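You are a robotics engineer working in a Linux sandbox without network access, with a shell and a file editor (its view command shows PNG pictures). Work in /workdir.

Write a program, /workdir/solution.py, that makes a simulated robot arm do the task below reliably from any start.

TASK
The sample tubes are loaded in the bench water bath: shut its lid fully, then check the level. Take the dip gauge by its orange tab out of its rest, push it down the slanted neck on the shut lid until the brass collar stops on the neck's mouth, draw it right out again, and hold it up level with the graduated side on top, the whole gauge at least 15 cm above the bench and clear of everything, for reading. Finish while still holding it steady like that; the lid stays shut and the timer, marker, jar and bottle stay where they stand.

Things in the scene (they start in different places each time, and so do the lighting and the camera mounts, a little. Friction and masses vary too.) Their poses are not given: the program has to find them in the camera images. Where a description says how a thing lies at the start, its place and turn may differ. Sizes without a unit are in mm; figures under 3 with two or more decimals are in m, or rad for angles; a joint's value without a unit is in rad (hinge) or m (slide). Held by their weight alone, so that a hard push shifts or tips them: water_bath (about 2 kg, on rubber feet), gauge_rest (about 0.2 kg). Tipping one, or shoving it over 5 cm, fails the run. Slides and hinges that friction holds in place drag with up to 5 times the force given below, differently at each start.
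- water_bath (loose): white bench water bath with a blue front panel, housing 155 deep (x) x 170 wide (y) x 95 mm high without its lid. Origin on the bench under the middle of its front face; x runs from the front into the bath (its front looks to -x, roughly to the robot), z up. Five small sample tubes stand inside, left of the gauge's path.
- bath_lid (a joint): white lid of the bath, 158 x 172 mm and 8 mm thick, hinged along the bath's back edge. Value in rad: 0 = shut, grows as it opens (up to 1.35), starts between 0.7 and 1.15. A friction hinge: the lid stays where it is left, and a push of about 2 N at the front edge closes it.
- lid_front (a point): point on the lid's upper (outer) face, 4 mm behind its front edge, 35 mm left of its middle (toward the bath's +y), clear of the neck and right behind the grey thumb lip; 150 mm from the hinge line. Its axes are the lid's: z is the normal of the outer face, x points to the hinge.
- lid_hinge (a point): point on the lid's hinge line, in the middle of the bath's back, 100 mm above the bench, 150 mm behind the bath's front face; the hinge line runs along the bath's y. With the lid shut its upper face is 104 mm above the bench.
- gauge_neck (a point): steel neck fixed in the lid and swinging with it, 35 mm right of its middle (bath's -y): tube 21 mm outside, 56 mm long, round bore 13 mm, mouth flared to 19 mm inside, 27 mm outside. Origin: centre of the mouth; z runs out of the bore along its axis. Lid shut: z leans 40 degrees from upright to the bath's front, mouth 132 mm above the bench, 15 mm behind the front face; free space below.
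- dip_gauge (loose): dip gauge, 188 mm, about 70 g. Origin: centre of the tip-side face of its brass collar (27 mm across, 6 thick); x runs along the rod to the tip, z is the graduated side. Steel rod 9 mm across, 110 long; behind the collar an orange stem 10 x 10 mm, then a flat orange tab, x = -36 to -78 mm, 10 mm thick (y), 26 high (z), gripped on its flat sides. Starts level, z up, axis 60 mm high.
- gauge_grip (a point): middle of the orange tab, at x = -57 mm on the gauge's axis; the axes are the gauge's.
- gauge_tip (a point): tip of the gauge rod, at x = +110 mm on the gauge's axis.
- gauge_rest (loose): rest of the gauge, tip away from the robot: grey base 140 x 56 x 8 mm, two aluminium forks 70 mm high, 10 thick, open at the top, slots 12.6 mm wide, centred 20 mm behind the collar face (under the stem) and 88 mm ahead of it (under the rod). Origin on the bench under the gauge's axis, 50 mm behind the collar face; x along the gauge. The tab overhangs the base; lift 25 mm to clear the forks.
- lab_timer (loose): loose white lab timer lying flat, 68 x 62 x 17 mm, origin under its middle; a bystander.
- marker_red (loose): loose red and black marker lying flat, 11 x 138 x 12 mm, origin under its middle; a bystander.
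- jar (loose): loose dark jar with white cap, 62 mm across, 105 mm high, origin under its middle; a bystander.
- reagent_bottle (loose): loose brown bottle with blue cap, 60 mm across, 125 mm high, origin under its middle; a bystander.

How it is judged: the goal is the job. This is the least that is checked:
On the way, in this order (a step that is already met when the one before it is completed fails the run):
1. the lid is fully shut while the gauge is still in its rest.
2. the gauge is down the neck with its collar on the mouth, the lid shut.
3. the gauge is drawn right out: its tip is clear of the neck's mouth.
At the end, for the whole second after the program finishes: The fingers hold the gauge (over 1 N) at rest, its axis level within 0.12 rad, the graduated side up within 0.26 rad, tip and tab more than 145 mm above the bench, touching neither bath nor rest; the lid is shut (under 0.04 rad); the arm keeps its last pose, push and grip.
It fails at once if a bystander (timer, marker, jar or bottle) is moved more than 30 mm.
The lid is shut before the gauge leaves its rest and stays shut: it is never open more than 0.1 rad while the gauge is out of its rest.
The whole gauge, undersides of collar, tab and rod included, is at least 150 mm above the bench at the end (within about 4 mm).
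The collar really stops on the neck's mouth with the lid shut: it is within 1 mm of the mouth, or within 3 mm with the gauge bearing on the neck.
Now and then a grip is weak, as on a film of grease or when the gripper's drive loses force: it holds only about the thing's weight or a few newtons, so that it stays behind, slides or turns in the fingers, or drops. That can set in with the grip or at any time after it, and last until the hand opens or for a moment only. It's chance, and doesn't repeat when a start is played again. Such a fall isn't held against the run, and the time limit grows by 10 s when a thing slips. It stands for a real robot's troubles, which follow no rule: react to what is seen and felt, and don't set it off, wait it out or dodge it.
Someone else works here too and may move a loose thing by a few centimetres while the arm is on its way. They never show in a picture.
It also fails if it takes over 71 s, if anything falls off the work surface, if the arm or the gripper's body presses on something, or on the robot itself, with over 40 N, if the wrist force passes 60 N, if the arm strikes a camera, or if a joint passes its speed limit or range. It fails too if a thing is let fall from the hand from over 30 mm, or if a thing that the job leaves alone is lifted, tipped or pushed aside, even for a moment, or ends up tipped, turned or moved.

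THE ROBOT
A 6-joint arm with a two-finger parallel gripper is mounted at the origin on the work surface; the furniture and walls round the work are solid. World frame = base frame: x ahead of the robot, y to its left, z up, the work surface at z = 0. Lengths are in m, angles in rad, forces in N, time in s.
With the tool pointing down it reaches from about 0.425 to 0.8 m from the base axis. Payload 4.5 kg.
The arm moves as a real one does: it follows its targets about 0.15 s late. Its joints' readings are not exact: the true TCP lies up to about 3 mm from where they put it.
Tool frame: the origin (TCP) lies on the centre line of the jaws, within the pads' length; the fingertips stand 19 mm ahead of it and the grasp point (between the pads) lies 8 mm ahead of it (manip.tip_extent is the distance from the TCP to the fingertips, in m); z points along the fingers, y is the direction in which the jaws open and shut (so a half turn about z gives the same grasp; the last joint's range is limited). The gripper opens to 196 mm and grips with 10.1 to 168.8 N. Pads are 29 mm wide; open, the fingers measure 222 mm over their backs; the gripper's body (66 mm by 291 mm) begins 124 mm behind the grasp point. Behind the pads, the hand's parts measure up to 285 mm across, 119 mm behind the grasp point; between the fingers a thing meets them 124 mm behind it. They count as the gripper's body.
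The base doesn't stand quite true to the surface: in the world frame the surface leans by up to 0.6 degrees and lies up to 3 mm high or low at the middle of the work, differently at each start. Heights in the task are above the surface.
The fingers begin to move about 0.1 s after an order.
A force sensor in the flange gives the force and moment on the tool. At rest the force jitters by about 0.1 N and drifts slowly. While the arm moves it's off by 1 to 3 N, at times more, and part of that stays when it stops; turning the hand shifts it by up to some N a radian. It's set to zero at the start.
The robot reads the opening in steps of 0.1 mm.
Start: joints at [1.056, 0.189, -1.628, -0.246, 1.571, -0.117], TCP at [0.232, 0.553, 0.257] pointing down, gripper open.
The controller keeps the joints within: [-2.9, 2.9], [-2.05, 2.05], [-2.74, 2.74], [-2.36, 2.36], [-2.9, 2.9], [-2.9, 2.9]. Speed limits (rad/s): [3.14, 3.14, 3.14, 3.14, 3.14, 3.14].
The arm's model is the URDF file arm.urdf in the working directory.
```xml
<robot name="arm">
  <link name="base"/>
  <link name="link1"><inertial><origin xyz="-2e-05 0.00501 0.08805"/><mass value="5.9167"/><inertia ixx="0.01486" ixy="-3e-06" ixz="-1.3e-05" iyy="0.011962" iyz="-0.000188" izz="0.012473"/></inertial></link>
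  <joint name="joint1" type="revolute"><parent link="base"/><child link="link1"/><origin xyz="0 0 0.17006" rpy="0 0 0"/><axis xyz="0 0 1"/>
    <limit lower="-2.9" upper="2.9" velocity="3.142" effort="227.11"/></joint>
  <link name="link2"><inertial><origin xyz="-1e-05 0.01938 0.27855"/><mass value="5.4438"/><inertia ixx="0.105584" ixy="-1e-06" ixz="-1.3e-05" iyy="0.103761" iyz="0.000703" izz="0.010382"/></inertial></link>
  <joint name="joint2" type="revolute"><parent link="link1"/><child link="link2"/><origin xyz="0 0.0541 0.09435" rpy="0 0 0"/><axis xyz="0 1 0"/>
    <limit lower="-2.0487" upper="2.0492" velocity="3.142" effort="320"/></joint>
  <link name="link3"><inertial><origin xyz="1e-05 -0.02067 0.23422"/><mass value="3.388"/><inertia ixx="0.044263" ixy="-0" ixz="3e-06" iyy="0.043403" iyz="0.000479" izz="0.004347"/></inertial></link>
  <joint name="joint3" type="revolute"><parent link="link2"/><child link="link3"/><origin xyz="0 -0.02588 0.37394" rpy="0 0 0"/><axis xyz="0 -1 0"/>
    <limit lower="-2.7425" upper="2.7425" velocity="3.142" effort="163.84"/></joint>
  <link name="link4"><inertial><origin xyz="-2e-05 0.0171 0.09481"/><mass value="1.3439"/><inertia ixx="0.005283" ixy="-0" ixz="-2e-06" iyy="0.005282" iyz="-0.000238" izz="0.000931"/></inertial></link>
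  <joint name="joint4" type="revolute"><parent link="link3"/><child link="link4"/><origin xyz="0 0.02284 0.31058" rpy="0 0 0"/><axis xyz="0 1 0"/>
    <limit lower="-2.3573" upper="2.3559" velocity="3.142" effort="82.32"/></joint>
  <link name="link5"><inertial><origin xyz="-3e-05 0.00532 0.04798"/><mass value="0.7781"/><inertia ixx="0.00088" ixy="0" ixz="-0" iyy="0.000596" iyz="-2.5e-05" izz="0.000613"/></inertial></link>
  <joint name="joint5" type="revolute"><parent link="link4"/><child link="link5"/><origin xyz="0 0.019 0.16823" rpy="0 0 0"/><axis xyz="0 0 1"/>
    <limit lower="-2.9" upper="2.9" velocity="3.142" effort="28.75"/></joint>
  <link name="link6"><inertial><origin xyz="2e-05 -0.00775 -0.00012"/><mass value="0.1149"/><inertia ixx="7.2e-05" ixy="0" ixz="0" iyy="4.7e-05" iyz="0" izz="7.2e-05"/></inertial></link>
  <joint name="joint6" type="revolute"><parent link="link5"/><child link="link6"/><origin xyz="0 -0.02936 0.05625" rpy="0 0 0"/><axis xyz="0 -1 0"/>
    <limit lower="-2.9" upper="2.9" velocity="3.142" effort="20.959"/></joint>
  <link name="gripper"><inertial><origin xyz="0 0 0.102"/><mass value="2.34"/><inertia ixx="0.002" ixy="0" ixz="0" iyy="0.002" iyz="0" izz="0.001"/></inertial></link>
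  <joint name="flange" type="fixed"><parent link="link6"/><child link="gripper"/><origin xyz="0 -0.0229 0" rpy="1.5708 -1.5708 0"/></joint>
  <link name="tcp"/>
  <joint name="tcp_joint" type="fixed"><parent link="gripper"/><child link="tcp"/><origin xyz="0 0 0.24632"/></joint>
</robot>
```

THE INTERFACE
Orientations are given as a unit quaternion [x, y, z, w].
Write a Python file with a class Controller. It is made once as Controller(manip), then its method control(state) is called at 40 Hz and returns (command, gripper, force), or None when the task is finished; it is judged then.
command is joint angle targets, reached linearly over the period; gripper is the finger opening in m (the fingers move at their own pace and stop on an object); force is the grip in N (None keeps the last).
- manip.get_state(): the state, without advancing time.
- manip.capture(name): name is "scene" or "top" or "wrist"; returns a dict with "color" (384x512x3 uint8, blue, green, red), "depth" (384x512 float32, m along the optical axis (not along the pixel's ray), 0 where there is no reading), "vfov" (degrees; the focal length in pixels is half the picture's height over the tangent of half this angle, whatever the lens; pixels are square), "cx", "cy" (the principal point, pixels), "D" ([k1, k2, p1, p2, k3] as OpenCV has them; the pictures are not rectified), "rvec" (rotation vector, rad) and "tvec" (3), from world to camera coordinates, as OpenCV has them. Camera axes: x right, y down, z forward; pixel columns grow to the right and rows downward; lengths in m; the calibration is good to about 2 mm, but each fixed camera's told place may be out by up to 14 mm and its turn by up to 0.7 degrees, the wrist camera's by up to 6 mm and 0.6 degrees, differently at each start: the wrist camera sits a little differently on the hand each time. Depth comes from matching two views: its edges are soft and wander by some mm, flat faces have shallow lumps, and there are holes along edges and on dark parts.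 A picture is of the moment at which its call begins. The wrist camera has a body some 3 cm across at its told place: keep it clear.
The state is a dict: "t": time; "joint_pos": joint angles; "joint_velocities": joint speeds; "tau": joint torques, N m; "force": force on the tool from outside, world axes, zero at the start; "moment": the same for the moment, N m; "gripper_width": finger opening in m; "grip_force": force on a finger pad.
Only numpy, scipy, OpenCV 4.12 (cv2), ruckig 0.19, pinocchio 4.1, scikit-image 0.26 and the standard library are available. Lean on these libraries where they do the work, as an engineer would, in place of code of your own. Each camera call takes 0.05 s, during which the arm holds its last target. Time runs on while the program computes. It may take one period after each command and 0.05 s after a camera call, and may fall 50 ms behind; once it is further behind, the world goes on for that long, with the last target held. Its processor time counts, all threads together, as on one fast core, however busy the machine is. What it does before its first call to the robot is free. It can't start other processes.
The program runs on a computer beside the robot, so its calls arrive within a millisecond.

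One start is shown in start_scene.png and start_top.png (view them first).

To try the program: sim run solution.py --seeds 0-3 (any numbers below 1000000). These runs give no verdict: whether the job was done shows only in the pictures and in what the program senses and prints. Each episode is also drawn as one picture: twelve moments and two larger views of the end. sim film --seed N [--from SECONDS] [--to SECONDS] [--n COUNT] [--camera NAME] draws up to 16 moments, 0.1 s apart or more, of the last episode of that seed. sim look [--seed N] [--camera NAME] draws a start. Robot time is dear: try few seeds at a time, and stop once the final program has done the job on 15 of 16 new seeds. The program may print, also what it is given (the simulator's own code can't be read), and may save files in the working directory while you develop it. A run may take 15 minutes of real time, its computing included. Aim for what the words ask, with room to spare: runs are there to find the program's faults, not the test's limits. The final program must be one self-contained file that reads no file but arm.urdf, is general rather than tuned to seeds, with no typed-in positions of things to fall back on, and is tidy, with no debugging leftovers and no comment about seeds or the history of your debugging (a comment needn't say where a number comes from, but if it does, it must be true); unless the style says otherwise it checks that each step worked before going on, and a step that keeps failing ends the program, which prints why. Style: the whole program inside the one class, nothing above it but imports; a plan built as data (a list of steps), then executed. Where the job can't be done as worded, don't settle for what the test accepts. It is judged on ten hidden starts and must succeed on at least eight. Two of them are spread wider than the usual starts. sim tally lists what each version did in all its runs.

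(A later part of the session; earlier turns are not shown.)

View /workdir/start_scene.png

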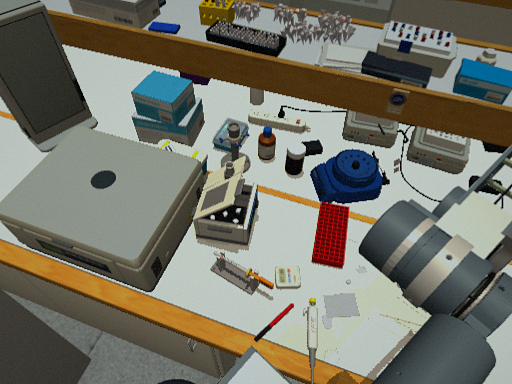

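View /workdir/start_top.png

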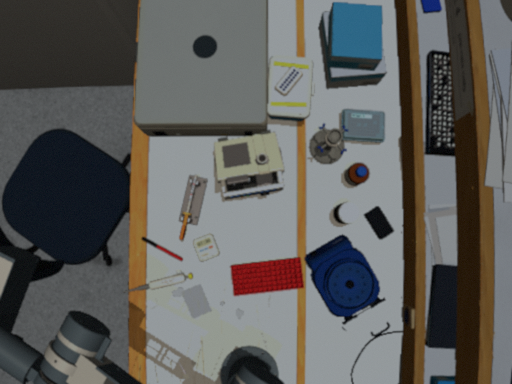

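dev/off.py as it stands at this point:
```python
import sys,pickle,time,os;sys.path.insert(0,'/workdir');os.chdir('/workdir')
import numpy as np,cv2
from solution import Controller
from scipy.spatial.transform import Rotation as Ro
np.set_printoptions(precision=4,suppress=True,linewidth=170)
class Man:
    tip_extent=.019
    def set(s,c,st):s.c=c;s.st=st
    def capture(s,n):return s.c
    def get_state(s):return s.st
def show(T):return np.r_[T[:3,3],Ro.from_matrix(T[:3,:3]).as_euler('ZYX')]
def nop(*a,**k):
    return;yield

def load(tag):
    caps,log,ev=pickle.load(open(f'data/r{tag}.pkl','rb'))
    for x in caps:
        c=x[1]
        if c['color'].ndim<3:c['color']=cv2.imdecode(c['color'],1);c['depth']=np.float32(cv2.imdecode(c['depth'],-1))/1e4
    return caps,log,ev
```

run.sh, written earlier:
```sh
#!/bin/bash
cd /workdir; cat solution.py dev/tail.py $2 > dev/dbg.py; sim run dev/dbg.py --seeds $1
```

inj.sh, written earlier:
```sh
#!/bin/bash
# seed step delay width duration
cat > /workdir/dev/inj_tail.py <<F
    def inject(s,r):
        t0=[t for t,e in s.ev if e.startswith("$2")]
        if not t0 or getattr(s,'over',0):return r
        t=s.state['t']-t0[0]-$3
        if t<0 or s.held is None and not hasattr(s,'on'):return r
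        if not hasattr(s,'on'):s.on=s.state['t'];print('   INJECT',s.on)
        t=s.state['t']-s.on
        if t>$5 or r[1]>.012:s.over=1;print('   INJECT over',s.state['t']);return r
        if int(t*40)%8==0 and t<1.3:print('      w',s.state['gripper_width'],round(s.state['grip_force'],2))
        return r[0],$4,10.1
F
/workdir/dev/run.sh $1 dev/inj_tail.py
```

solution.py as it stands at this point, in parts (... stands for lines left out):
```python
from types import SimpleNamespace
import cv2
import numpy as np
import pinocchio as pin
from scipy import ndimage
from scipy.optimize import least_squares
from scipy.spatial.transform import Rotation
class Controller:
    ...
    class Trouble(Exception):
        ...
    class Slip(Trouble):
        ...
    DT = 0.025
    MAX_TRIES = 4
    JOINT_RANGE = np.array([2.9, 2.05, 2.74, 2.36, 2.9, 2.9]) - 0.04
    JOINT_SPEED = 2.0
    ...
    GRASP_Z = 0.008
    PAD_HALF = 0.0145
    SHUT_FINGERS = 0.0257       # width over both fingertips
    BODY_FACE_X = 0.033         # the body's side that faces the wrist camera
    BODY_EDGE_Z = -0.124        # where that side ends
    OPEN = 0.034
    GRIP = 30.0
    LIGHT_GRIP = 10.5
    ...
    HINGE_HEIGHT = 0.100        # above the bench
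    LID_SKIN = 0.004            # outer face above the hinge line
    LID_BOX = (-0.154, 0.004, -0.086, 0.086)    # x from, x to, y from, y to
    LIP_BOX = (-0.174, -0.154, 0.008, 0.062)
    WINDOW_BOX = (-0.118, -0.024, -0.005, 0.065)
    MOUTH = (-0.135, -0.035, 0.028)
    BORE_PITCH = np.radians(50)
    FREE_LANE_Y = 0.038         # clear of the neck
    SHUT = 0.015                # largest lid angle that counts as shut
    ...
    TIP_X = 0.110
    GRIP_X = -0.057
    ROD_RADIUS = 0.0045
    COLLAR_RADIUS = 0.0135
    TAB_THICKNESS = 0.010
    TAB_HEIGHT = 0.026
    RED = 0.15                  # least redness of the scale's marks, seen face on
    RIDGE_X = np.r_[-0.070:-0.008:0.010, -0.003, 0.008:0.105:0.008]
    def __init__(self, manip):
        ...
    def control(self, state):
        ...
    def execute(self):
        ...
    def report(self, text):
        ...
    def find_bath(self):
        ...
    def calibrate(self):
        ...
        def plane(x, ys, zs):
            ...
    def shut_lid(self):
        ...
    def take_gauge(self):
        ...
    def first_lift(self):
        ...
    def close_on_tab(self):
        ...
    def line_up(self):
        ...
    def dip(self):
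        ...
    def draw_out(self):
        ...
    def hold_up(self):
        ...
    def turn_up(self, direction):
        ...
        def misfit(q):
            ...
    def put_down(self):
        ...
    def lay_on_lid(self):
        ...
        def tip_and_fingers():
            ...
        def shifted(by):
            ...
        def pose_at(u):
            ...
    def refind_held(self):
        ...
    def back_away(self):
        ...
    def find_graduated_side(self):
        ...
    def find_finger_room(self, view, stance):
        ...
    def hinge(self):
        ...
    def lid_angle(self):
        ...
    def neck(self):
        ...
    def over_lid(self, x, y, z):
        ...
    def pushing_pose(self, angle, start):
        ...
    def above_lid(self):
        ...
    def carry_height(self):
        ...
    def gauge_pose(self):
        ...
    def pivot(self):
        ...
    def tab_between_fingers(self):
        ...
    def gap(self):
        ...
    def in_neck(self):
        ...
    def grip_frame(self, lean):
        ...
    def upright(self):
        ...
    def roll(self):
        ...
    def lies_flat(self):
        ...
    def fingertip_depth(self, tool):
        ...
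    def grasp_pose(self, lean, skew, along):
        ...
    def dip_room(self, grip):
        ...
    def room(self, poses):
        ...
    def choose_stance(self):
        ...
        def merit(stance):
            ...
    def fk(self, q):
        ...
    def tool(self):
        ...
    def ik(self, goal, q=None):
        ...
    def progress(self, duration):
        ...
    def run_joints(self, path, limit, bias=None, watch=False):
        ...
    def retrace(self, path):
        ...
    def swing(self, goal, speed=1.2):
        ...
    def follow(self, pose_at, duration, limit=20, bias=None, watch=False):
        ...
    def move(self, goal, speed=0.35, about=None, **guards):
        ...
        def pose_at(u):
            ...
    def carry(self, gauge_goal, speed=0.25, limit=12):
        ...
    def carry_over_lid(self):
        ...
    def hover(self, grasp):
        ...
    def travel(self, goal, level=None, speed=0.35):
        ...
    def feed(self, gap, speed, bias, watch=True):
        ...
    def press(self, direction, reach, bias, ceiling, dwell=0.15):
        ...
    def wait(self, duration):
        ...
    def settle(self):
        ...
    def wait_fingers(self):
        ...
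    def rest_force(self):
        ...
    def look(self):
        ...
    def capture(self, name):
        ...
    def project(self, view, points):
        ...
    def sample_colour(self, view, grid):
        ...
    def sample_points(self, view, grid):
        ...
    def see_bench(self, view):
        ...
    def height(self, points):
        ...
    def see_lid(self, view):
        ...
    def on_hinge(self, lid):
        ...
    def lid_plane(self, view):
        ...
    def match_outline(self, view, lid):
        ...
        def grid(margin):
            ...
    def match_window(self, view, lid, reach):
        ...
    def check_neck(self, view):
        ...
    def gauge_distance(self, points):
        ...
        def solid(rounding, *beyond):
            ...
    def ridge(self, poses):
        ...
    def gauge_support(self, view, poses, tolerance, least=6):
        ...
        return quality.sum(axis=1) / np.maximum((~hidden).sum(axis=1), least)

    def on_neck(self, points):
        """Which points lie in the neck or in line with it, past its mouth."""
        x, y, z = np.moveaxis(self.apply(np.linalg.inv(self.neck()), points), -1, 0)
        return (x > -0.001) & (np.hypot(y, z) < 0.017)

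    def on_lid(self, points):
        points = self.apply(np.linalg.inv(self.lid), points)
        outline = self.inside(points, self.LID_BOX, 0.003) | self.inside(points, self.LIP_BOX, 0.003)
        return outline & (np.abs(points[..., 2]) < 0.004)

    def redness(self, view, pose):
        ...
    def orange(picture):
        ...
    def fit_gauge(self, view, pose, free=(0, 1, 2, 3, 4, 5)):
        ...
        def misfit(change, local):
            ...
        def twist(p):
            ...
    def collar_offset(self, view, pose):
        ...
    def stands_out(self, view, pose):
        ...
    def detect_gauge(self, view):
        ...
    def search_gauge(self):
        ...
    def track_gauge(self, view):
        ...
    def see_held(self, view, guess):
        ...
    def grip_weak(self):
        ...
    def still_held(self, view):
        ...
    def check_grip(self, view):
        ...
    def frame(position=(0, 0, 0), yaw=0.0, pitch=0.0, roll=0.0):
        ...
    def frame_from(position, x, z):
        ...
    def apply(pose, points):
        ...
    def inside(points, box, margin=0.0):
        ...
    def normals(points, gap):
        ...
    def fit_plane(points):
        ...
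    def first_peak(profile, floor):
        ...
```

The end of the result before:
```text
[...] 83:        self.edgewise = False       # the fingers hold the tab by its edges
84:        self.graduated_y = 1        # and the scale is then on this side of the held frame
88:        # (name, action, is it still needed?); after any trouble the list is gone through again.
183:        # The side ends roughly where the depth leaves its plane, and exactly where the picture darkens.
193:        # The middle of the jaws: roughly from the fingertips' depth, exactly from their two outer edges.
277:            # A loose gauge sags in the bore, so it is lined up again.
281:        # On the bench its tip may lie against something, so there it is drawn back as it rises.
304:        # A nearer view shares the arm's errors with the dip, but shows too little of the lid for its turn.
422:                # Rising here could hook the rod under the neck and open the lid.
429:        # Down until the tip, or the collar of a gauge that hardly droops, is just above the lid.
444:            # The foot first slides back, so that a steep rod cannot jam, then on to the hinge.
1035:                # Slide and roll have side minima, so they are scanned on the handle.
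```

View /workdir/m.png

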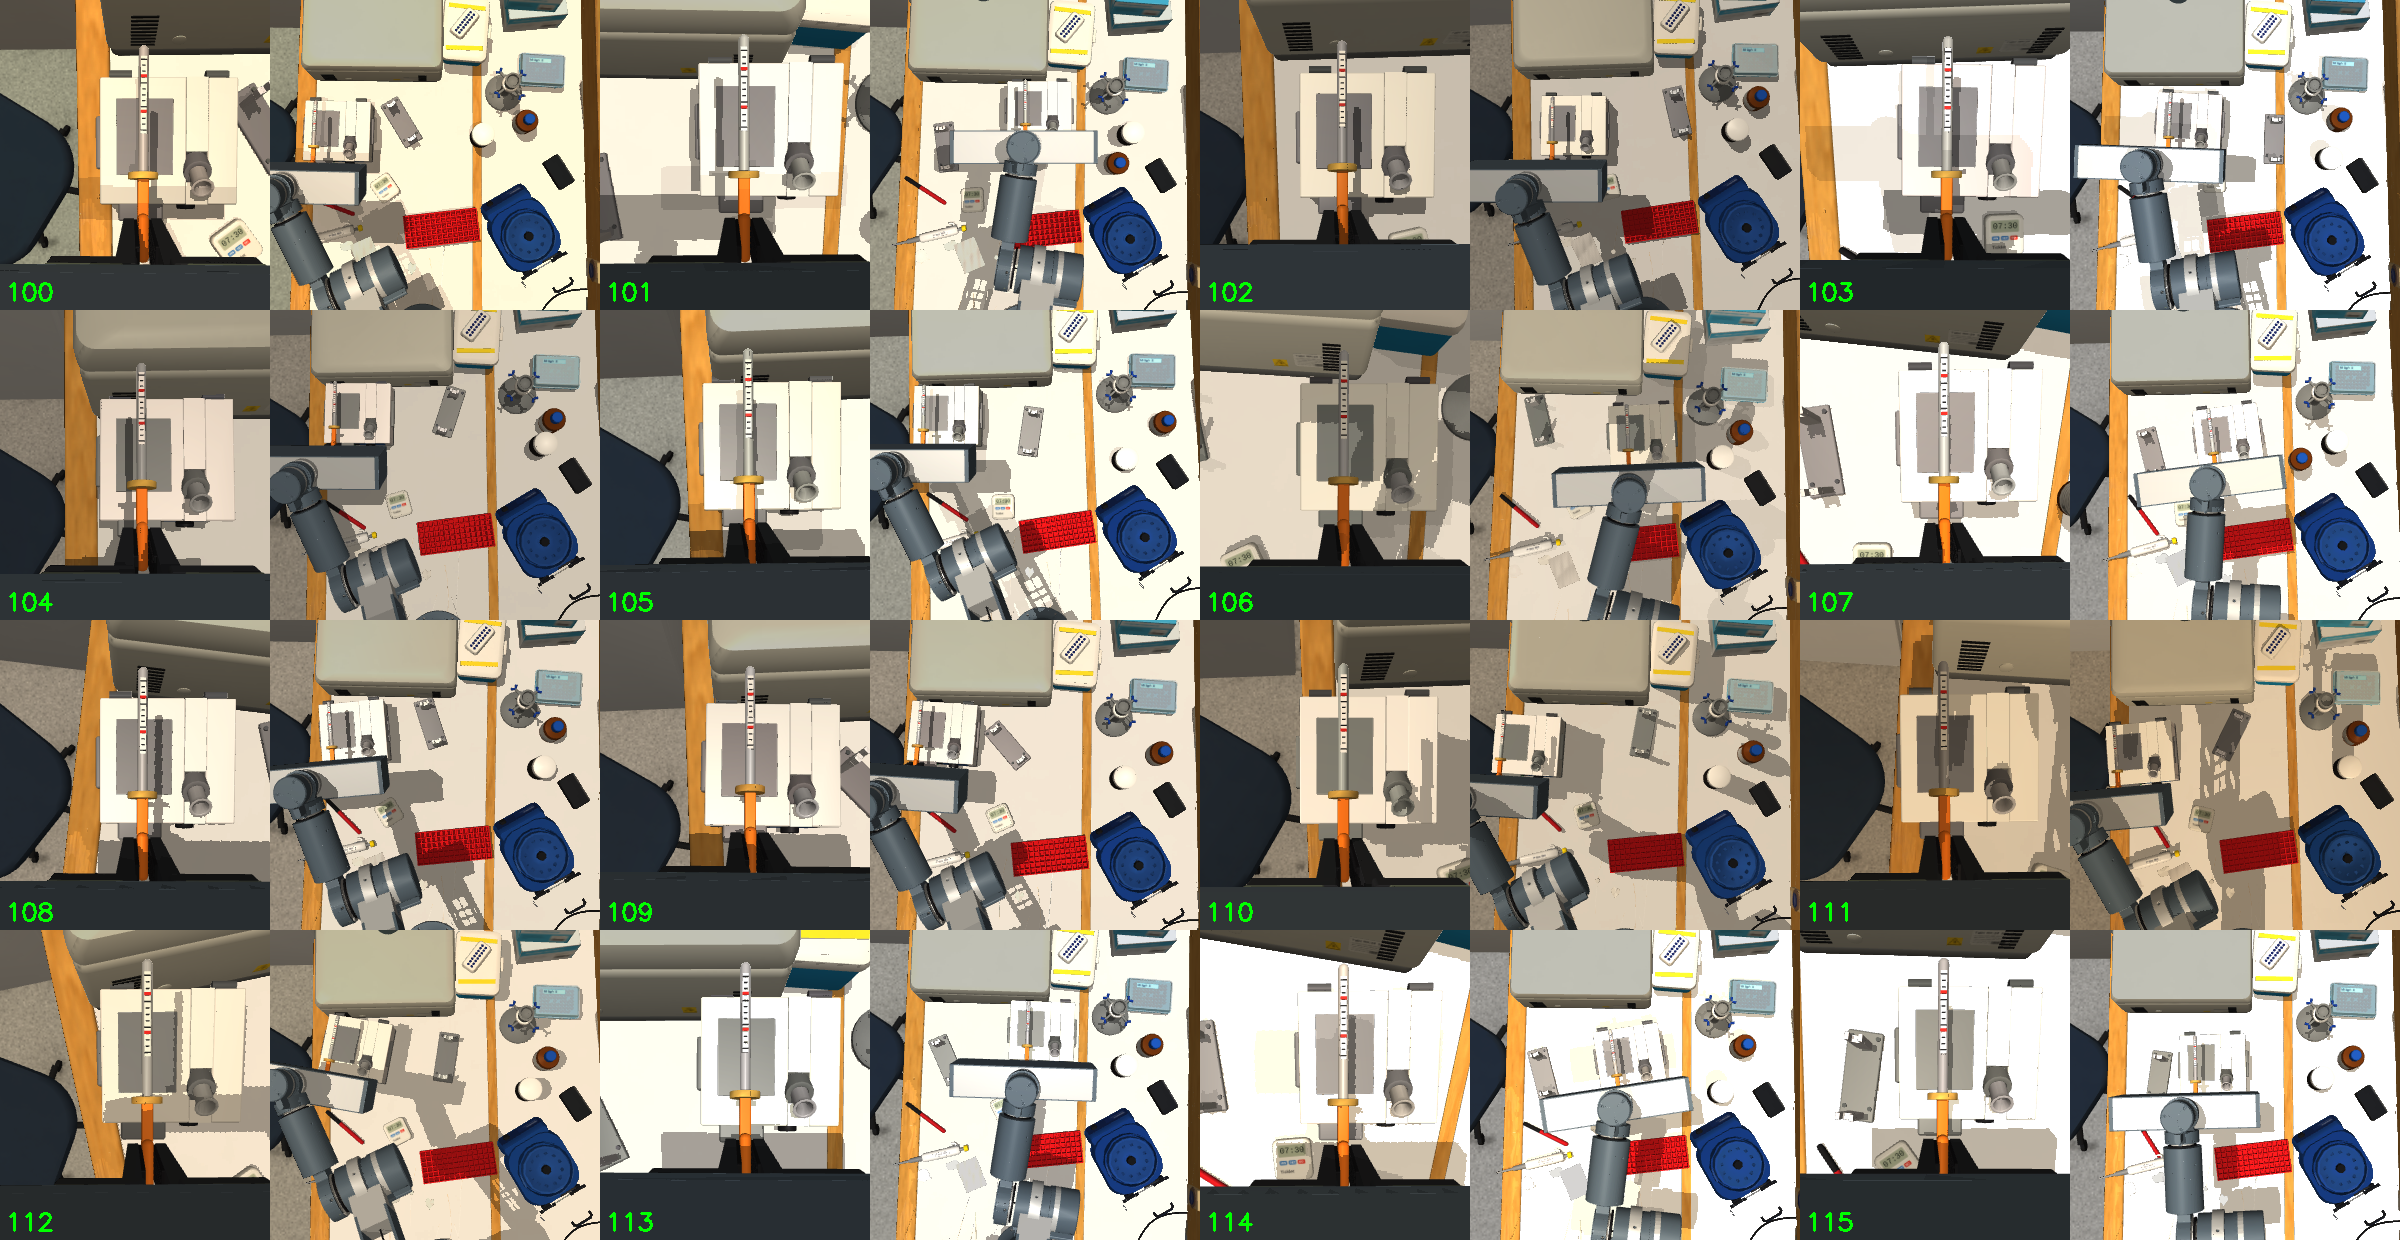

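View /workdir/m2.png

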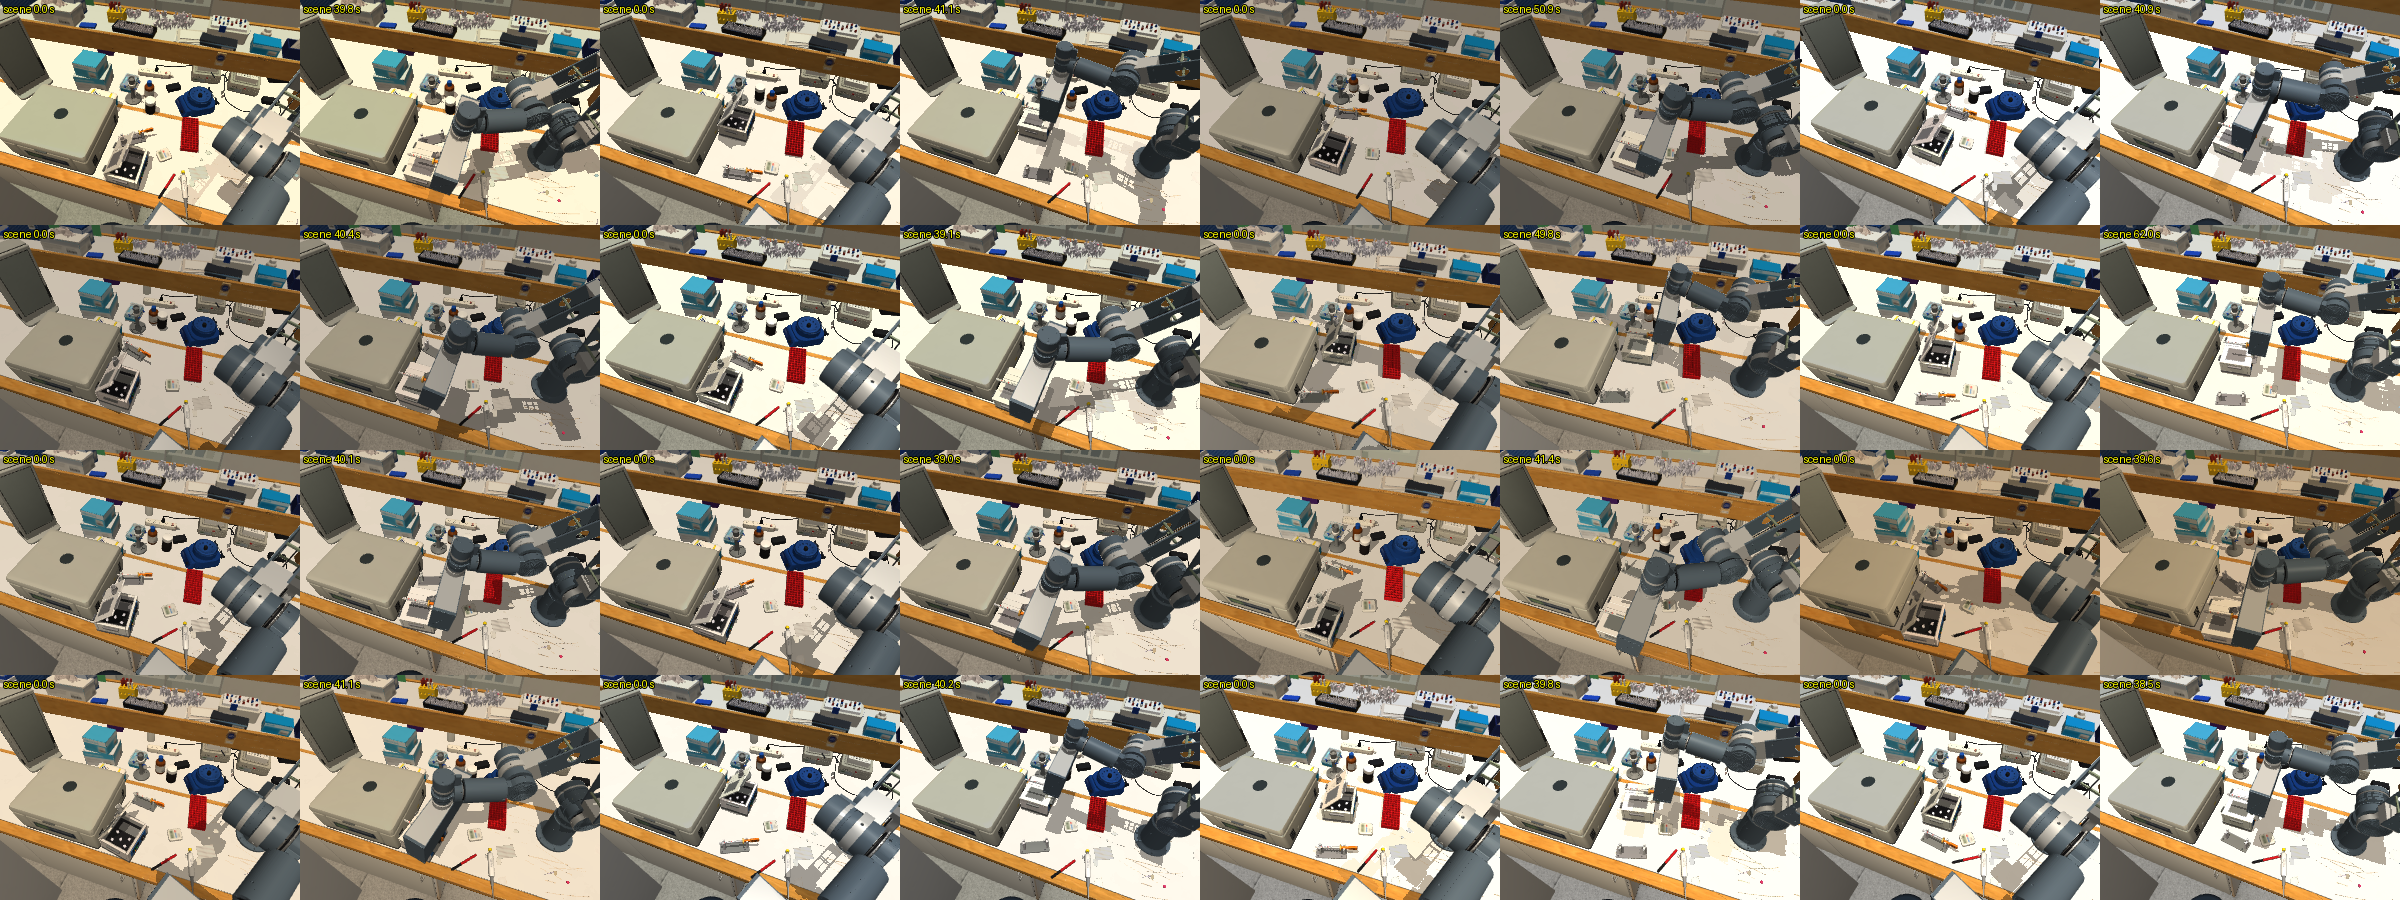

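```bash
cd /workdir; cat > dev/q.py <<'E'
from off import *
caps,log,ev=load('7341011');m=Man();c=Controller(m)
for x in caps[-3:]:
    m.set(x[1],x[2]);c.state=x[2];c.q=x[2]['joint_pos'];e=x[3];c.lid=e['lid'];c.bench=e['bench'];c.camera_fix=e['fix'];c.dropped=True
    v=c.capture('wrist');c.gauge=c.detect_gauge(v)
    try:print(x[2]['t'],c.find_finger_room(v,(.1745,0,0)),c.width)
    except c.Trouble as t:print(t)
E
python3 dev/q.py; sim tally | head -8; rm -rf data m.png m2.png __pycache__; ls
```

```text
there is no room for the fingers where the gauge fell
there is no room for the fingers where the gauge fell
there is no room for the fingers where the gauge fell
versions 1-6: 13 runs
version 7, dev/dbg.py: 1 runs, on seeds 9; peak wrist force 23 N, highest fall 45 mm, largest shift of a thing to be left alone 0 mm
version 8, dev/dbg.py: 1 runs, on seeds 9; peak wrist force 24 N, highest fall 0 mm, largest shift of a thing to be left alone 0 mm
version 9, dev/dbg.py: 1 runs, on seeds 10; peak wrist force 16 N, highest fall 0 mm, largest shift of a thing to be left alone 0 mm
version 10, dev/dbg.py: 1 runs, on seeds 11; peak wrist force 16 N, highest fall 0 mm, largest shift of a thing to be left alone 0 mm
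version 11, dev/dbg.py: 1 runs, on seeds 12; peak wrist force 20 N, highest fall 1 mm, largest shift of a thing to be left alone 0 mm
version 12, dev/dbg.py: 1 runs, on seeds 13; peak wrist force 64 N, highest fall 52 mm, largest shift of a thing to be left alone 0 mm
version 13, dev/dbg.py: 1 runs, on seeds 14; peak wrist force 21 N, highest fall 0 mm, largest shift of a thing to be left alone 0 mm
arm.urdf
dev
pics
solution.py
start_scene.png
start_top.png
```

```bash
cd /workdir && ls . dev && grep -n "def find_finger_room" -A75 solution.py && grep -n "find_finger_room" solution.py && cat dev/q.py dev/inj.sh && grep -n "def fit_gauge" -A50 solution.py
```

```text
.:
arm.urdf
dev
pics
solution.py
start_scene.png
start_top.png

dev:
a.py
b.py
c.py
d.py
dbg.py
e.py
ed.py
f.py
fixp.py
g.py
h.py
i.py
inj.sh
inj_tail.py
j.py
k.py
k2.py
k3.py
kin.py
l.py
m.py
n.py
n2.py
o.py
off.py
probe0.py
probe1.py
q.py
run.sh
tail.py
v.py
492:    def find_finger_room(self, view, stance):
493-        """Of a fallen gauge: the opening, and the place along the handle, at which the fingers come down clear."""
494-        lean, skew, _ = stance
495-        points = view.points.reshape(-1, 3)
496-        points = points[np.linalg.norm(points - self.gauge[:3, 3], axis=1) < 0.14]
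497-        points = points[(self.gauge_distance(self.apply(np.linalg.inv(self.gauge), points)) > 0.007)
498-                        & (self.height(points) > 0.005) & ~self.on_lid(points)]
499-        tab = (self.TAB_HEIGHT if self.lies_flat() else self.TAB_THICKNESS) + 0.04 * abs(skew)
500-        for spare in (0.018, 0.010):
501-            for along in (0, 0.007, -0.007, 0.014, -0.014, -0.02):
502-                x, y, z = self.apply(np.linalg.inv(self.grasp_pose(lean, skew, along)), points).T
503-                in_way = ((np.abs(x) < self.PAD_HALF + 0.002) & (np.abs(y) < (tab + spare + self.SHUT_FINGERS) / 2)
504-                          & (z < self.manip.tip_extent) & (z > -0.06))
505-                if in_way.sum() < 6:
506-                    self.width = tab + spare
507-                    return lean, skew, along
508-        raise self.Trouble("there is no room for the fingers where the gauge fell")
509-
510-    # ------------------------------------------------------------------ poses of the job
511-
512-    def hinge(self):
513-        """Frame on the hinge line, square to the bench."""
514-        up = np.array([-self.bench[0], -self.bench[1], 1.0])
515-        return self.frame_from(self.apply(self.lid, [0, 0, -self.LID_SKIN]), np.cross(self.lid[:3, 1], up), up)
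516-
517-    def lid_angle(self):
518-        turn = self.hinge()[:3, :3].T @ self.lid[:3, 2]
519-        return np.arctan2(turn[0], turn[2])
520-
521-    def neck(self):
522-        return self.lid @ self.frame(self.MOUTH, pitch=self.BORE_PITCH)
523-
524-    def over_lid(self, x, y, z):
525-        """Tool pointing down, at a place given from the hinge."""
526-        return self.hinge() @ self.frame((x, y, z), roll=np.pi)
527-
528-    def pushing_pose(self, angle, start):
529-        """Tool pose with the fingertips' near edge on the lid at this angle.
530-
531-        The edge slides towards the hinge as it goes, so friction turns the push downwards
532-        and the bath is neither tipped nor shoved.
533-        """
534-        radius = 0.127 + 0.015 * (angle / start) ** 2
535-        x, _, z = self.apply(self.frame(pitch=angle), [-radius, 0, self.LID_SKIN])
536-        return self.over_lid(x + self.PAD_HALF, self.FREE_LANE_Y, z + self.manip.tip_extent)
537-
538-    def above_lid(self):
539-        """Gauge pose, level, with the rod above the lid's free half."""
540-        return self.hinge() @ self.frame((-0.125, self.FREE_LANE_Y, 0.105))
541-
542-    def carry_height(self):
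543-        return self.above_lid()[2, 3]
544-
545-    def gauge_pose(self):
546-        return self.gauge if self.held is None else self.tool() @ self.held
547-
548-    def pivot(self):
549-        """The point between the pads, in the gauge frame."""
550-        return self.apply(np.linalg.inv(self.held), [0, 0, self.GRASP_Z])
551-
552-    def tab_between_fingers(self):
553-        if self.gauge is None or self.width == 0:
554-            return False
555-        x, y, z = self.apply(np.linalg.inv(self.tool()) @ self.gauge, [self.GRIP_X, 0, 0])
556-        return abs(y) < self.width / 2 and np.hypot(x, z - self.GRASP_Z) < 0.04
557-
558-    def gap(self):
559-        """Distance from the collar to the mouth, along the bore."""
560-        return -self.apply(np.linalg.inv(self.neck()), self.gauge_pose()[:3, 3])[0]
561-
562-    def in_neck(self):
563-        pose = np.linalg.inv(self.neck()) @ self.gauge_pose()
564-        if pose[0, 0] < 0.9:
565-            return False
566-        reach = -pose[0, 3] / pose[0, 0]
567-        return reach < self.TIP_X + 0.002 and np.linalg.norm(self.apply(pose, [reach, 0, 0])) < 0.012
258:                stance = self.find_finger_room(view, stance)
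492:    def find_finger_room(self, view, stance):
from off import *
caps,log,ev=load('7341011');m=Man();c=Controller(m)
for x in caps[-3:]:
    m.set(x[1],x[2]);c.state=x[2];c.q=x[2]['joint_pos'];e=x[3];c.lid=e['lid'];c.bench=e['bench'];c.camera_fix=e['fix'];c.dropped=True
    v=c.capture('wrist');c.gauge=c.detect_gauge(v)
    try:print(x[2]['t'],c.find_finger_room(v,(.1745,0,0)),c.width)
    except c.Trouble as t:print(t)
#!/bin/bash
# seed step delay width duration
cat > /workdir/dev/inj_tail.py <<F
    def inject(s,r):
        t0=[t for t,e in s.ev if e.startswith("$2")]
        if not t0 or getattr(s,'over',0):return r
        t=s.state['t']-t0[0]-$3
        if t<0 or s.held is None and not hasattr(s,'on'):return r
        if not hasattr(s,'on'):s.on=s.state['t'];print('   INJECT',s.on)
        t=s.state['t']-s.on
        if t>$5 or r[1]>.012:s.over=1;print('   INJECT over',s.state['t']);return r
        return r[0],$4,10.1
F
/workdir/dev/run.sh $1 dev/inj_tail.py
1012:    def fit_gauge(self, view, pose, free=(0, 1, 2, 3, 4, 5)):
1013-        """Refines a gauge pose on the depth picture; 'free' picks among its three shifts and three turns."""
1014-        span = self.project(view, self.apply(pose, [(x, 0, 0) for x in (-0.08, self.TIP_X)]))[0]
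1015-        band = cv2.line(np.zeros(view.depth.shape, np.uint8), *span.astype(int).tolist(), 1, 44) > 0
1016-        depth = np.nan_to_num(view.depth, nan=9.0)
1017-        step = cv2.morphologyEx(depth, cv2.MORPH_GRADIENT, cv2.getStructuringElement(cv2.MORPH_CROSS, (3, 3)))
1018-        band &= (step < 0.04 * depth) & (self.height(view.points) > 0.004)
1019-        points, orange = view.points[band].astype(float), self.orange(view.colour)[band]
1020-        other = (view.colour[band].max(axis=1) < 50) | self.on_neck(points) | self.on_lid(points)
1021-        free = list(free)
1022-
1023-        def misfit(change, local):
1024-            return np.log1p((self.gauge_distance(self.apply(np.linalg.inv(change), local)) / 0.0015) ** 2).sum()
1025-
1026-        def twist(p):
1027-            full = np.zeros(6)
1028-            full[free] = p
1029-            return pin.exp6(full).homogeneous
1030-
1031-        for reach in (0.010, 0.007, 0.004):
1032-            local = self.apply(np.linalg.inv(pose), points)
1033-            near = self.gauge_distance(local) < reach
1034-            if reach == 0.007:
1035-                # Slide and roll have side minima, so they are scanned on the handle.
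1036-                handle = local[orange & (np.hypot(local[:, 1], local[:, 2]) < 0.018) & (np.abs(local[:, 0]) < 0.1)][::2]
1037-                rolls = np.arange(-1.5, 1.6, 0.25) if 3 in free else [0.0]
1038-                if len(handle) > 20:
1039-                    pose = pose @ min((self.frame((x, 0, 0), roll=roll) for x in np.arange(-0.012, 0.013, 0.003)
1040-                                       for roll in rolls), key=lambda change: misfit(change, handle))
1041-                    local = self.apply(np.linalg.inv(pose), points)
1042-                    near = self.gauge_distance(local) < reach
1043-            use = near & (orange | ~other & (local[:, 0] > 0.003))
1044-            if use.sum() < 30:
1045-                break
1046-            local = local[use][::max(use.sum() // 500, 1)]
1047-            anchor = np.array([0.3, 0.3, 0.3, 0.004, 0.02, 0.02])[free]
1048-            fit = least_squares(lambda p: np.r_[self.gauge_distance(self.apply(twist(-p), local)), anchor * p],
1049-                                np.zeros(len(free)), loss="cauchy", f_scale=0.0012, max_nfev=10,
1050-                                x_scale=np.array([1, 1, 1, 80, 12, 12])[free] * 0.004, ftol=1e-3, gtol=None)
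1051-            pose = pose @ twist(fit.x)
1052-        pose = pose @ self.frame((self.collar_offset(view, pose), 0, 0))
1053-        return pose if 3 not in free or pose[2, 2] > 0 else pose @ self.frame(roll=np.pi)
1054-
1055-    def collar_offset(self, view, pose):
1056-        """Where along the axis the brass gives way to steel, which colour shows more sharply than depth."""
1057-        eye = self.apply(np.linalg.inv(pose), view.pose[:3, 3])
1058-        if abs(eye[0]) > 0.7 * np.linalg.norm(eye):
1059-            return 0.0
1060-        radius = self.COLLAR_RADIUS if eye[0] < 0 or self.on_neck(self.apply(pose, [0.004, 0, 0])) else self.ROD_RADIUS
1061-        xs = np.arange(-0.008, 0.012, 0.0002)
1062-        grid = xs[:, None] * [1, 0, 0] + radius * np.r_[0, eye[1:]] / np.linalg.norm(eye[1:])
```

```bash
cd /workdir && cp solution.py dev/v18.py && mkdir -p data && dev/inj.sh 17 "hold the" 2.0 0.03 0.4 2>&1 | tail -30; ls data; sed -n 235,275p solution.py; grep -n "def on_lid" -A14 solution.py; cat dev/run.sh
```

```text
       lid 1.7 [603.3, 175.6, 216.4, 150.4, 89.0, 152.8] 0.716
    [  1.7 s] shut the lid
       lid 2.8 [603.8, 175.7, 216.2, 153.5, 88.9, 155.9] 0.717
       press True travel 4.1 peak 16.9 end [-11.1   1.2  12.7]
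       lid 9.3 [549.8, 177.4, 135.9, -0.9, 49.8, 1.1] -0.002
    [  9.3 s] take the gauge
       held 14.1 [56.9, 0.0, 13.2, 0.0, -5.0, 180.0] 0.0099 30.0
    [ 14.8 s] line up with the neck
       lid 18.7 [549.5, 177.4, 135.8, -1.0, 49.9, 1.1] 0.001
       lid 20.2 [550.2, 176.0, 135.6, -0.6, 48.8, 0.9] -0.017
    [ 21.8 s] push the gauge down
       press True travel 4.8 peak 9.1 end [-4.9 -0.2  7.2]
    [ 29.7 s] draw the gauge out
    [ 34.1 s] hold the gauge up
       INJECT 36.1083
    [ 36.5 s] hold the gauge up: the grip has fallen to 0.0 N
       INJECT over 36.5333
       refind 36.7 ([-20.1, -0.0, 46.3, -0.0, -84.5, -180.0], array([-0.0362, -0.    ,  0.0236]), [-203.5, 36.3, 63.8, -1.5, 80.9, -1.5])
       refind 38.6 False
    [ 39.8 s] take the gauge
       red 0.287
       fallen 47.0 [397.9, 240.3, 16.8, 165.1, -6.3, -89.8] (np.float64(0.08726646259971647), 0, 0.0)
       room (np.float64(0.08726646259971647), 0, 0) 0.044
       held 50.2 [55.5, 0.0, 21.2, 0.0, -5.0, 180.0] 0.0257 29.9
    [ 51.2 s] hold the gauge up
       lid 57.2 [549.4, 177.6, 135.8, -1.2, 49.8, 1.1] 0.003
    [ 61.3 s] done
    tag 5923329 fix [-3.6, 0.8, 4.7, -0.3, -0.1, 0.0]
seed 17 drawn, picture: /workdir/pics/film_41_17.png
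1 run
r5923329.pkl
        self.see_lid((yield from self.look()))
        if self.lid_angle() > self.SHUT:
            raise self.Trouble(f"the lid is still open by {self.lid_angle():.2f} rad")
        self.lid_shut = True

    def take_gauge(self):
        """Grips the tab, wherever the gauge lies, and checks that the gauge comes along."""
        self.grip = self.GRIP
        if self.tab_between_fingers():
            heights = (0.0,)
            self.track_gauge((yield from self.look()))
            stance = self.choose_stance()
        else:
            heights = (0.06, 0.03, 0.0)
            self.width = self.OPEN
            yield from self.search_gauge()
            if self.lies_flat():
                yield from self.find_graduated_side()
            stance = self.choose_stance()
            yield from self.hover(self.grasp_pose(*stance))
            view = yield from self.look()
            self.track_gauge(view)
            if self.dropped:
                stance = self.find_finger_room(view, stance)
        for height in heights:
            for _ in range(4):
                grasp = self.grasp_pose(*stance)
                yield from self.move(grasp @ self.frame((0, 0, -height)), 0.1 + 3 * height, limit=8 + 150 * height)
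                self.track_gauge((yield from self.look()))
                shift = np.linalg.norm((self.grasp_pose(*stance) - grasp)[:3, 3])
                if shift < 0.0017 + 0.15 * height:
                    break
                if shift > 0.008 + height:
                    yield from self.back_away()
                    raise self.Trouble("the gauge has been moved")
        yield from self.close_on_tab()
        yield from self.carry(self.first_lift(), speed=0.05)

    def first_lift(self):
        """Gauge pose just off its support, where a bad grip shows while it does no harm."""
        pose = self.gauge_pose()
993:    def on_lid(self, points):
994-        points = self.apply(np.linalg.inv(self.lid), points)
995-        outline = self.inside(points, self.LID_BOX, 0.003) | self.inside(points, self.LIP_BOX, 0.003)
996-        return outline & (np.abs(points[..., 2]) < 0.004)
997-
998-    def redness(self, view, pose):
999-        """How much the scale's red marks stand out on the rod."""
1000-        side = np.cross(pose[:3, 0], pose[:3, 3] - view.pose[:3, 3])
1001-        axis = self.apply(pose, [(x, 0, 0) for x in np.arange(0.035, 0.1, 0.0007)])
1002-        grid = axis[:, None] + np.linspace(-0.004, 0.004, 9)[:, None] * side / np.linalg.norm(side)
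1003-        blue, green, red = cv2.split(cv2.blur(self.sample_colour(view, grid), (3, 3)))
1004-        excess = (red - np.maximum(green, blue)) / (red + 20)
1005-        return (excess - np.median(excess, axis=0)).max()
1006-
1007-    @staticmethod
#!/bin/bash
cd /workdir; cat solution.py dev/tail.py $2 > dev/dbg.py; sim run dev/dbg.py --seeds $1
```

View /workdir/pics/film_41_17.png

```bash
cd /workdir && grep -n "self.dropped" solution.py; grep -n "LIP_BOX\|LID_BOX" solution.py | head; grep -n "def choose_stance" -A45 solution.py; cat dev/tail.py; sim tally | tail -30
```

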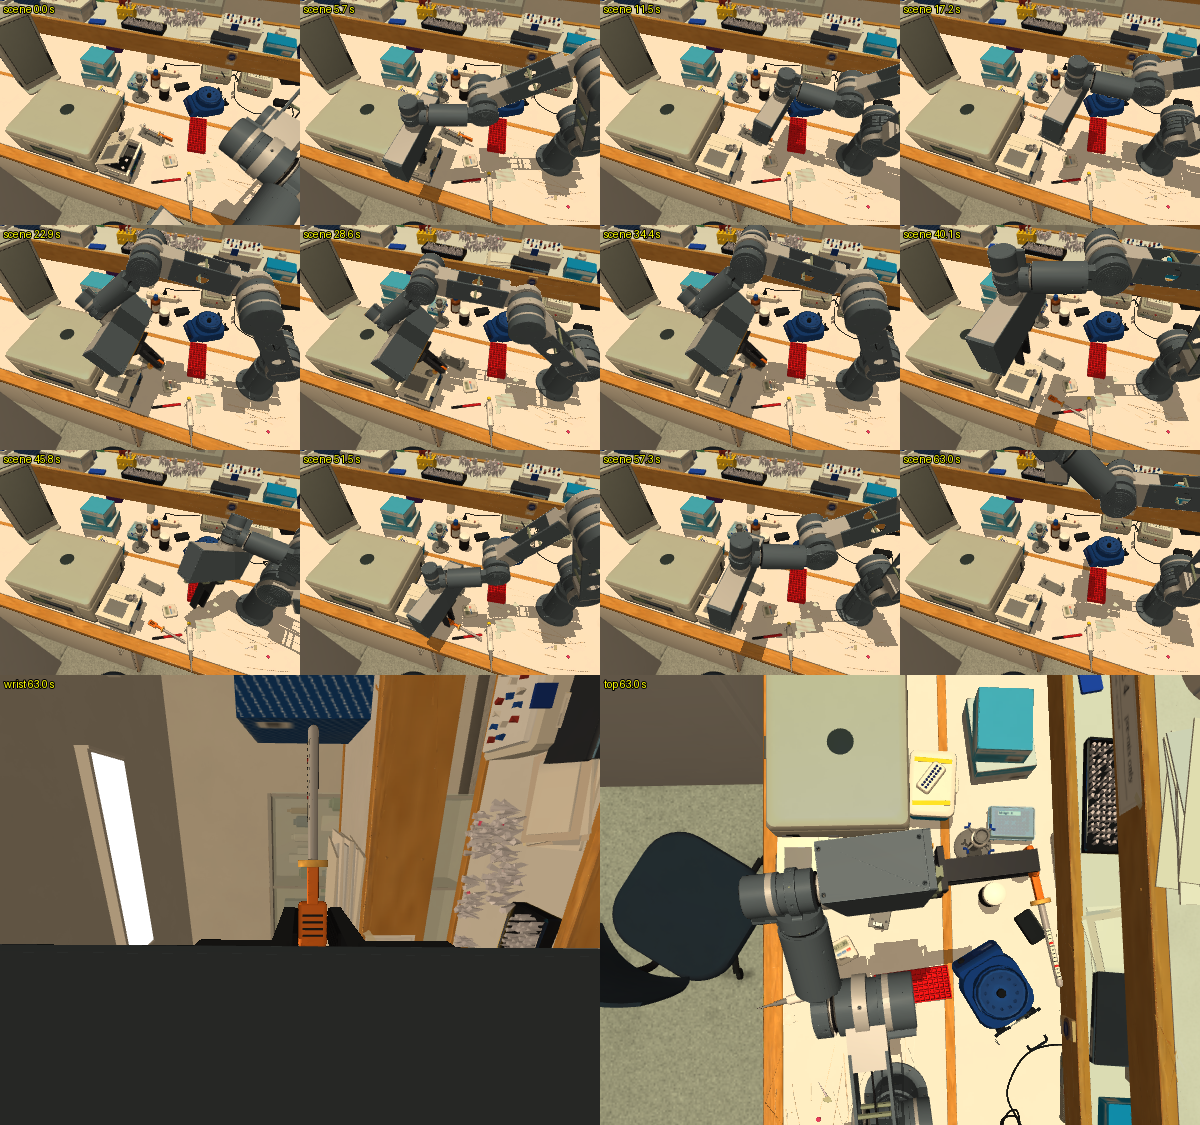

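```text
82:        self.dropped = False        # once it has fallen, any of its sides may be up
257:            if self.dropped:
358:        if self.dropped and (self.edgewise or self.redness(view, self.gauge_pose()) < self.RED):
404:            self.dropped = True
581:        return self.dropped and abs(self.roll()) > 1.05
44:    LID_BOX = (-0.154, 0.004, -0.086, 0.086)    # x from, x to, y from, y to
45:    LIP_BOX = (-0.174, -0.154, 0.008, 0.062)
596:        clear = on_lid[2] if self.inside(on_lid, self.LID_BOX, 0.035) and on_lid[2] > 0 else self.height(grasp)
911:            solid = self.inside(cells, self.LID_BOX) | self.inside(cells, self.LIP_BOX)
912:            template = solid.astype(np.float32) - (self.inside(cells, self.LID_BOX, 0.015) & ~solid)
995:        outline = self.inside(points, self.LID_BOX, 0.003) | self.inside(points, self.LIP_BOX, 0.003)
614:    def choose_stance(self):
615-        """The fingers' lean, skew and shift along the tab that leave the joints most room, now and at the neck."""
616-        def merit(stance):
617-            grasp, grip = self.grasp_pose(*stance), self.grip_frame(stance[0])
618-            pick = self.room([grasp, grasp @ self.frame((0, 0, -0.13))])
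619-            later = self.room([self.above_lid() @ grip]) if self.dipped else self.dip_room(grip)
620-            return pick > 0, min(pick, later)
621-
622-        for skew in (0, 0.18, -0.18, 0.34, -0.34):
623-            stance = max(((lean, skew, 0.0) for lean in np.radians([10, 5, 15, 0, 20, -5, -10, -20, -30])), key=merit)
624-            if merit(stance)[0]:
625-                return stance
626-        raise self.Trouble("the gauge lies out of reach")
627-
628-    # ------------------------------------------------------------------ motion
629-
630-    def fk(self, q):
631-        pin.framesForwardKinematics(self.model, self.data, np.asarray(q, float))
632-        return self.data.oMf[self.tcp_id].homogeneous.copy()
633-
634-    def tool(self):
635-        """The commanded tool pose."""
636-        return self.fk(self.q)
637-
638-    def ik(self, goal, q=None):
639-        q = np.array(self.q if q is None else q)
640-        for _ in range(60):
641-            pose = self.fk(q)
642-            error = np.r_[goal[:3, 3] - pose[:3, 3], pin.log3(goal[:3, :3] @ pose[:3, :3].T)]
643-            if np.linalg.norm(error) < 1e-5:
644-                q[5] = (q[5] + np.pi) % (2 * np.pi) - np.pi
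645-                if np.all(np.abs(q) < self.JOINT_RANGE) and q[2] < 0:
646-                    return q
647-                break
648-            jacobian = pin.computeFrameJacobian(self.model, self.data, q, self.tcp_id, pin.LOCAL_WORLD_ALIGNED)
649-            step = jacobian.T @ np.linalg.solve(jacobian @ jacobian.T + 1e-6 * np.eye(6), error)
650-            q += step * min(1.0, 0.25 / np.abs(step).max())
651-        raise self.Trouble(f"out of reach: {np.round(goal[:3, 3], 3)}")
652-
653-    def progress(self, duration):
654-        """Minimum-jerk progress from 0 to 1, one value per period."""
655-        u = np.linspace(0, 1, max(int(np.ceil(duration / self.DT)), 2) + 1)[1:]
656-        return u ** 3 * (10 - 15 * u + 6 * u ** 2)
657-
658-    def run_joints(self, path, limit, bias=None, watch=False):
659-        """Sends a joint path; stops on a force over the limit or, if watching, on a slip."""

import pickle,os,time,traceback
Base=Controller
def _s(T):return np.round(np.r_[T[:3,3]*1000,np.degrees(Rotation.from_matrix(T[:3,:3]).as_euler('ZYX'))],1).tolist()
def _z(x):
    c=dict(x[1]);c['color']=cv2.imencode('.png',c['color'])[1] if x[3]['fix'] is None else cv2.imencode('.jpg',c['color'],[1,97])[1];c['depth']=cv2.imencode('.png',np.uint16(np.clip(c['depth'],0,6)*1e4))[1];return (x[0],c,x[2],x[3])
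class Controller(Base):
    def __init__(s,m):
        s.log=[];s.caps=[];s.tag=str(time.time_ns()%10**7)
        class W:
            tip_extent=m.tip_extent
            def get_state(w):return m.get_state()
            def capture(w,n):
                st=m.get_state();c=m.capture(n);s.caps.append((n,c,st,dict(lid=s.lid,held=s.held,gauge=s.gauge,fix=s.camera_fix,bench=s.bench)));return c
        super().__init__(W());s.ev=[]
    def report(s,t):s.ev.append((s.state['t'],t));super().report(t)
    def control(s,st):
        try:r=super().control(st)
        except Exception:print(traceback.format_exc());r=None
        s.log.append((st,s.q.copy(),s.width))
        if r is None or st['t']>70.5 and not hasattr(s,'sv'):
            s.sv=1;print('tag',s.tag,'fix',None if s.camera_fix is None else _s(s.camera_fix));pickle.dump(([_z(c) for c in s.caps[:3]+s.caps[3:][-110:]],s.log,s.ev),open(f'data/r{s.tag}.pkl','wb'))
        return r if r is None else s.inject(r)
    def inject(s,r):return r
    def see_lid(s,v):
        super().see_lid(v);print('   lid',round(s.state['t'],1),_s(s.neck()),round(s.lid_angle(),3))
    def track_gauge_(s,v):
        super().track_gauge(v);print('   gauge',round(s.state['t'],1),_s(s.gauge),round(1000*s.height(s.gauge[:3,3]),1))
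    def see_held(s,v,g):
        r=super().see_held(v,g)
        if r is None or s.held is None or np.abs(r-s.held)[:3,3].max()>.0012 or abs(r-s.held).max()>.012:print('   held',round(s.state['t'],1),None if r is None else _s(r),round(s.state['gripper_width'],4),round(s.state['grip_force'],1))
        return r
    def press(s,d,*a,**k):
        p=s.tool()[:3,3];n=len(s.log);r=yield from super().press(d,*a,**k)
        f=np.array([l[0]['force']-a[1] for l in s.log[n:]])
        print('   press',r,'travel',round(1000*(s.tool()[:3,3]-p)@d,1),'peak',np.linalg.norm(f,axis=1).max().round(1),'end',f[-1].round(1));return r
    def feed(s,g,v,b,**k):
        p=s.tool()[:3,3];n=len(s.log);yield from super().feed(g,v,b,**k)
        f=np.array([l[0]['force']-b for l in s.log[n:]]).reshape(-1,3)@s.neck()[:3,:3]
        if len(f) and abs(f).max()>1.9:print('   feed',round(g,3),'moved',np.round(1000*(s.tool()[:3,3]-p)@s.neck()[:3,:3],1),'f',f.min(0).round(1),f.max(0).round(1))
    def refind_held(s):
        r=yield from super().refind_held()
        print('   refind',round(s.state['t'],1),r and (_s(s.held),s.pivot().round(4),_s(np.linalg.inv(s.lid)@s.gauge_pose())));return r
    def redness(s,v,p):
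        r=super().redness(v,p);print('   red',round(float(r),3));return r
    def find_finger_room(s,v,st):
        print('   fallen',round(s.state['t'],1),_s(s.gauge),st);r=super().find_finger_room(v,st);print('   room',r,s.width);return r
versions 1-7: 14 runs
version 8, dev/dbg.py: 1 runs, on seeds 9; peak wrist force 24 N, highest fall 0 mm, largest shift of a thing to be left alone 0 mm
version 9, dev/dbg.py: 1 runs, on seeds 10; peak wrist force 16 N, highest fall 0 mm, largest shift of a thing to be left alone 0 mm
version 10, dev/dbg.py: 1 runs, on seeds 11; peak wrist force 16 N, highest fall 0 mm, largest shift of a thing to be left alone 0 mm
version 11, dev/dbg.py: 1 runs, on seeds 12; peak wrist force 20 N, highest fall 1 mm, largest shift of a thing to be left alone 0 mm
version 12, dev/dbg.py: 1 runs, on seeds 13; peak wrist force 64 N, highest fall 52 mm, largest shift of a thing to be left alone 0 mm
version 13, dev/dbg.py: 1 runs, on seeds 14; peak wrist force 21 N, highest fall 0 mm, largest shift of a thing to be left alone 0 mm
version 14, dev/dbg.py: 1 runs, on seeds 13; peak wrist force 62 N, highest fall 71 mm, largest shift of a thing to be left alone 10 mm
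version 15, dev/dbg.py: 1 runs, on seeds 15; peak wrist force 17 N, highest fall 54 mm, largest shift of a thing to be left alone 0 mm
version 16, dev/dbg.py: 1 runs, on seeds 16; peak wrist force 23 N, highest fall 162 mm, largest shift of a thing to be left alone 0 mm
version 17, dev/dbg.py: 1 runs, on seeds 17; peak wrist force 17 N, highest fall 54 mm, largest shift of a thing to be left alone 0 mm
version 18, solution.py as it stands: 16 runs, on seeds 100-115; peak wrist force 25 N, highest fall 0 mm, largest shift of a thing to be left alone 0 mm
version 19, dev/dbg.py: 1 runs, on seeds 17; peak wrist force 17 N, highest fall 53 mm, largest shift of a thing to be left alone 33 mm
```

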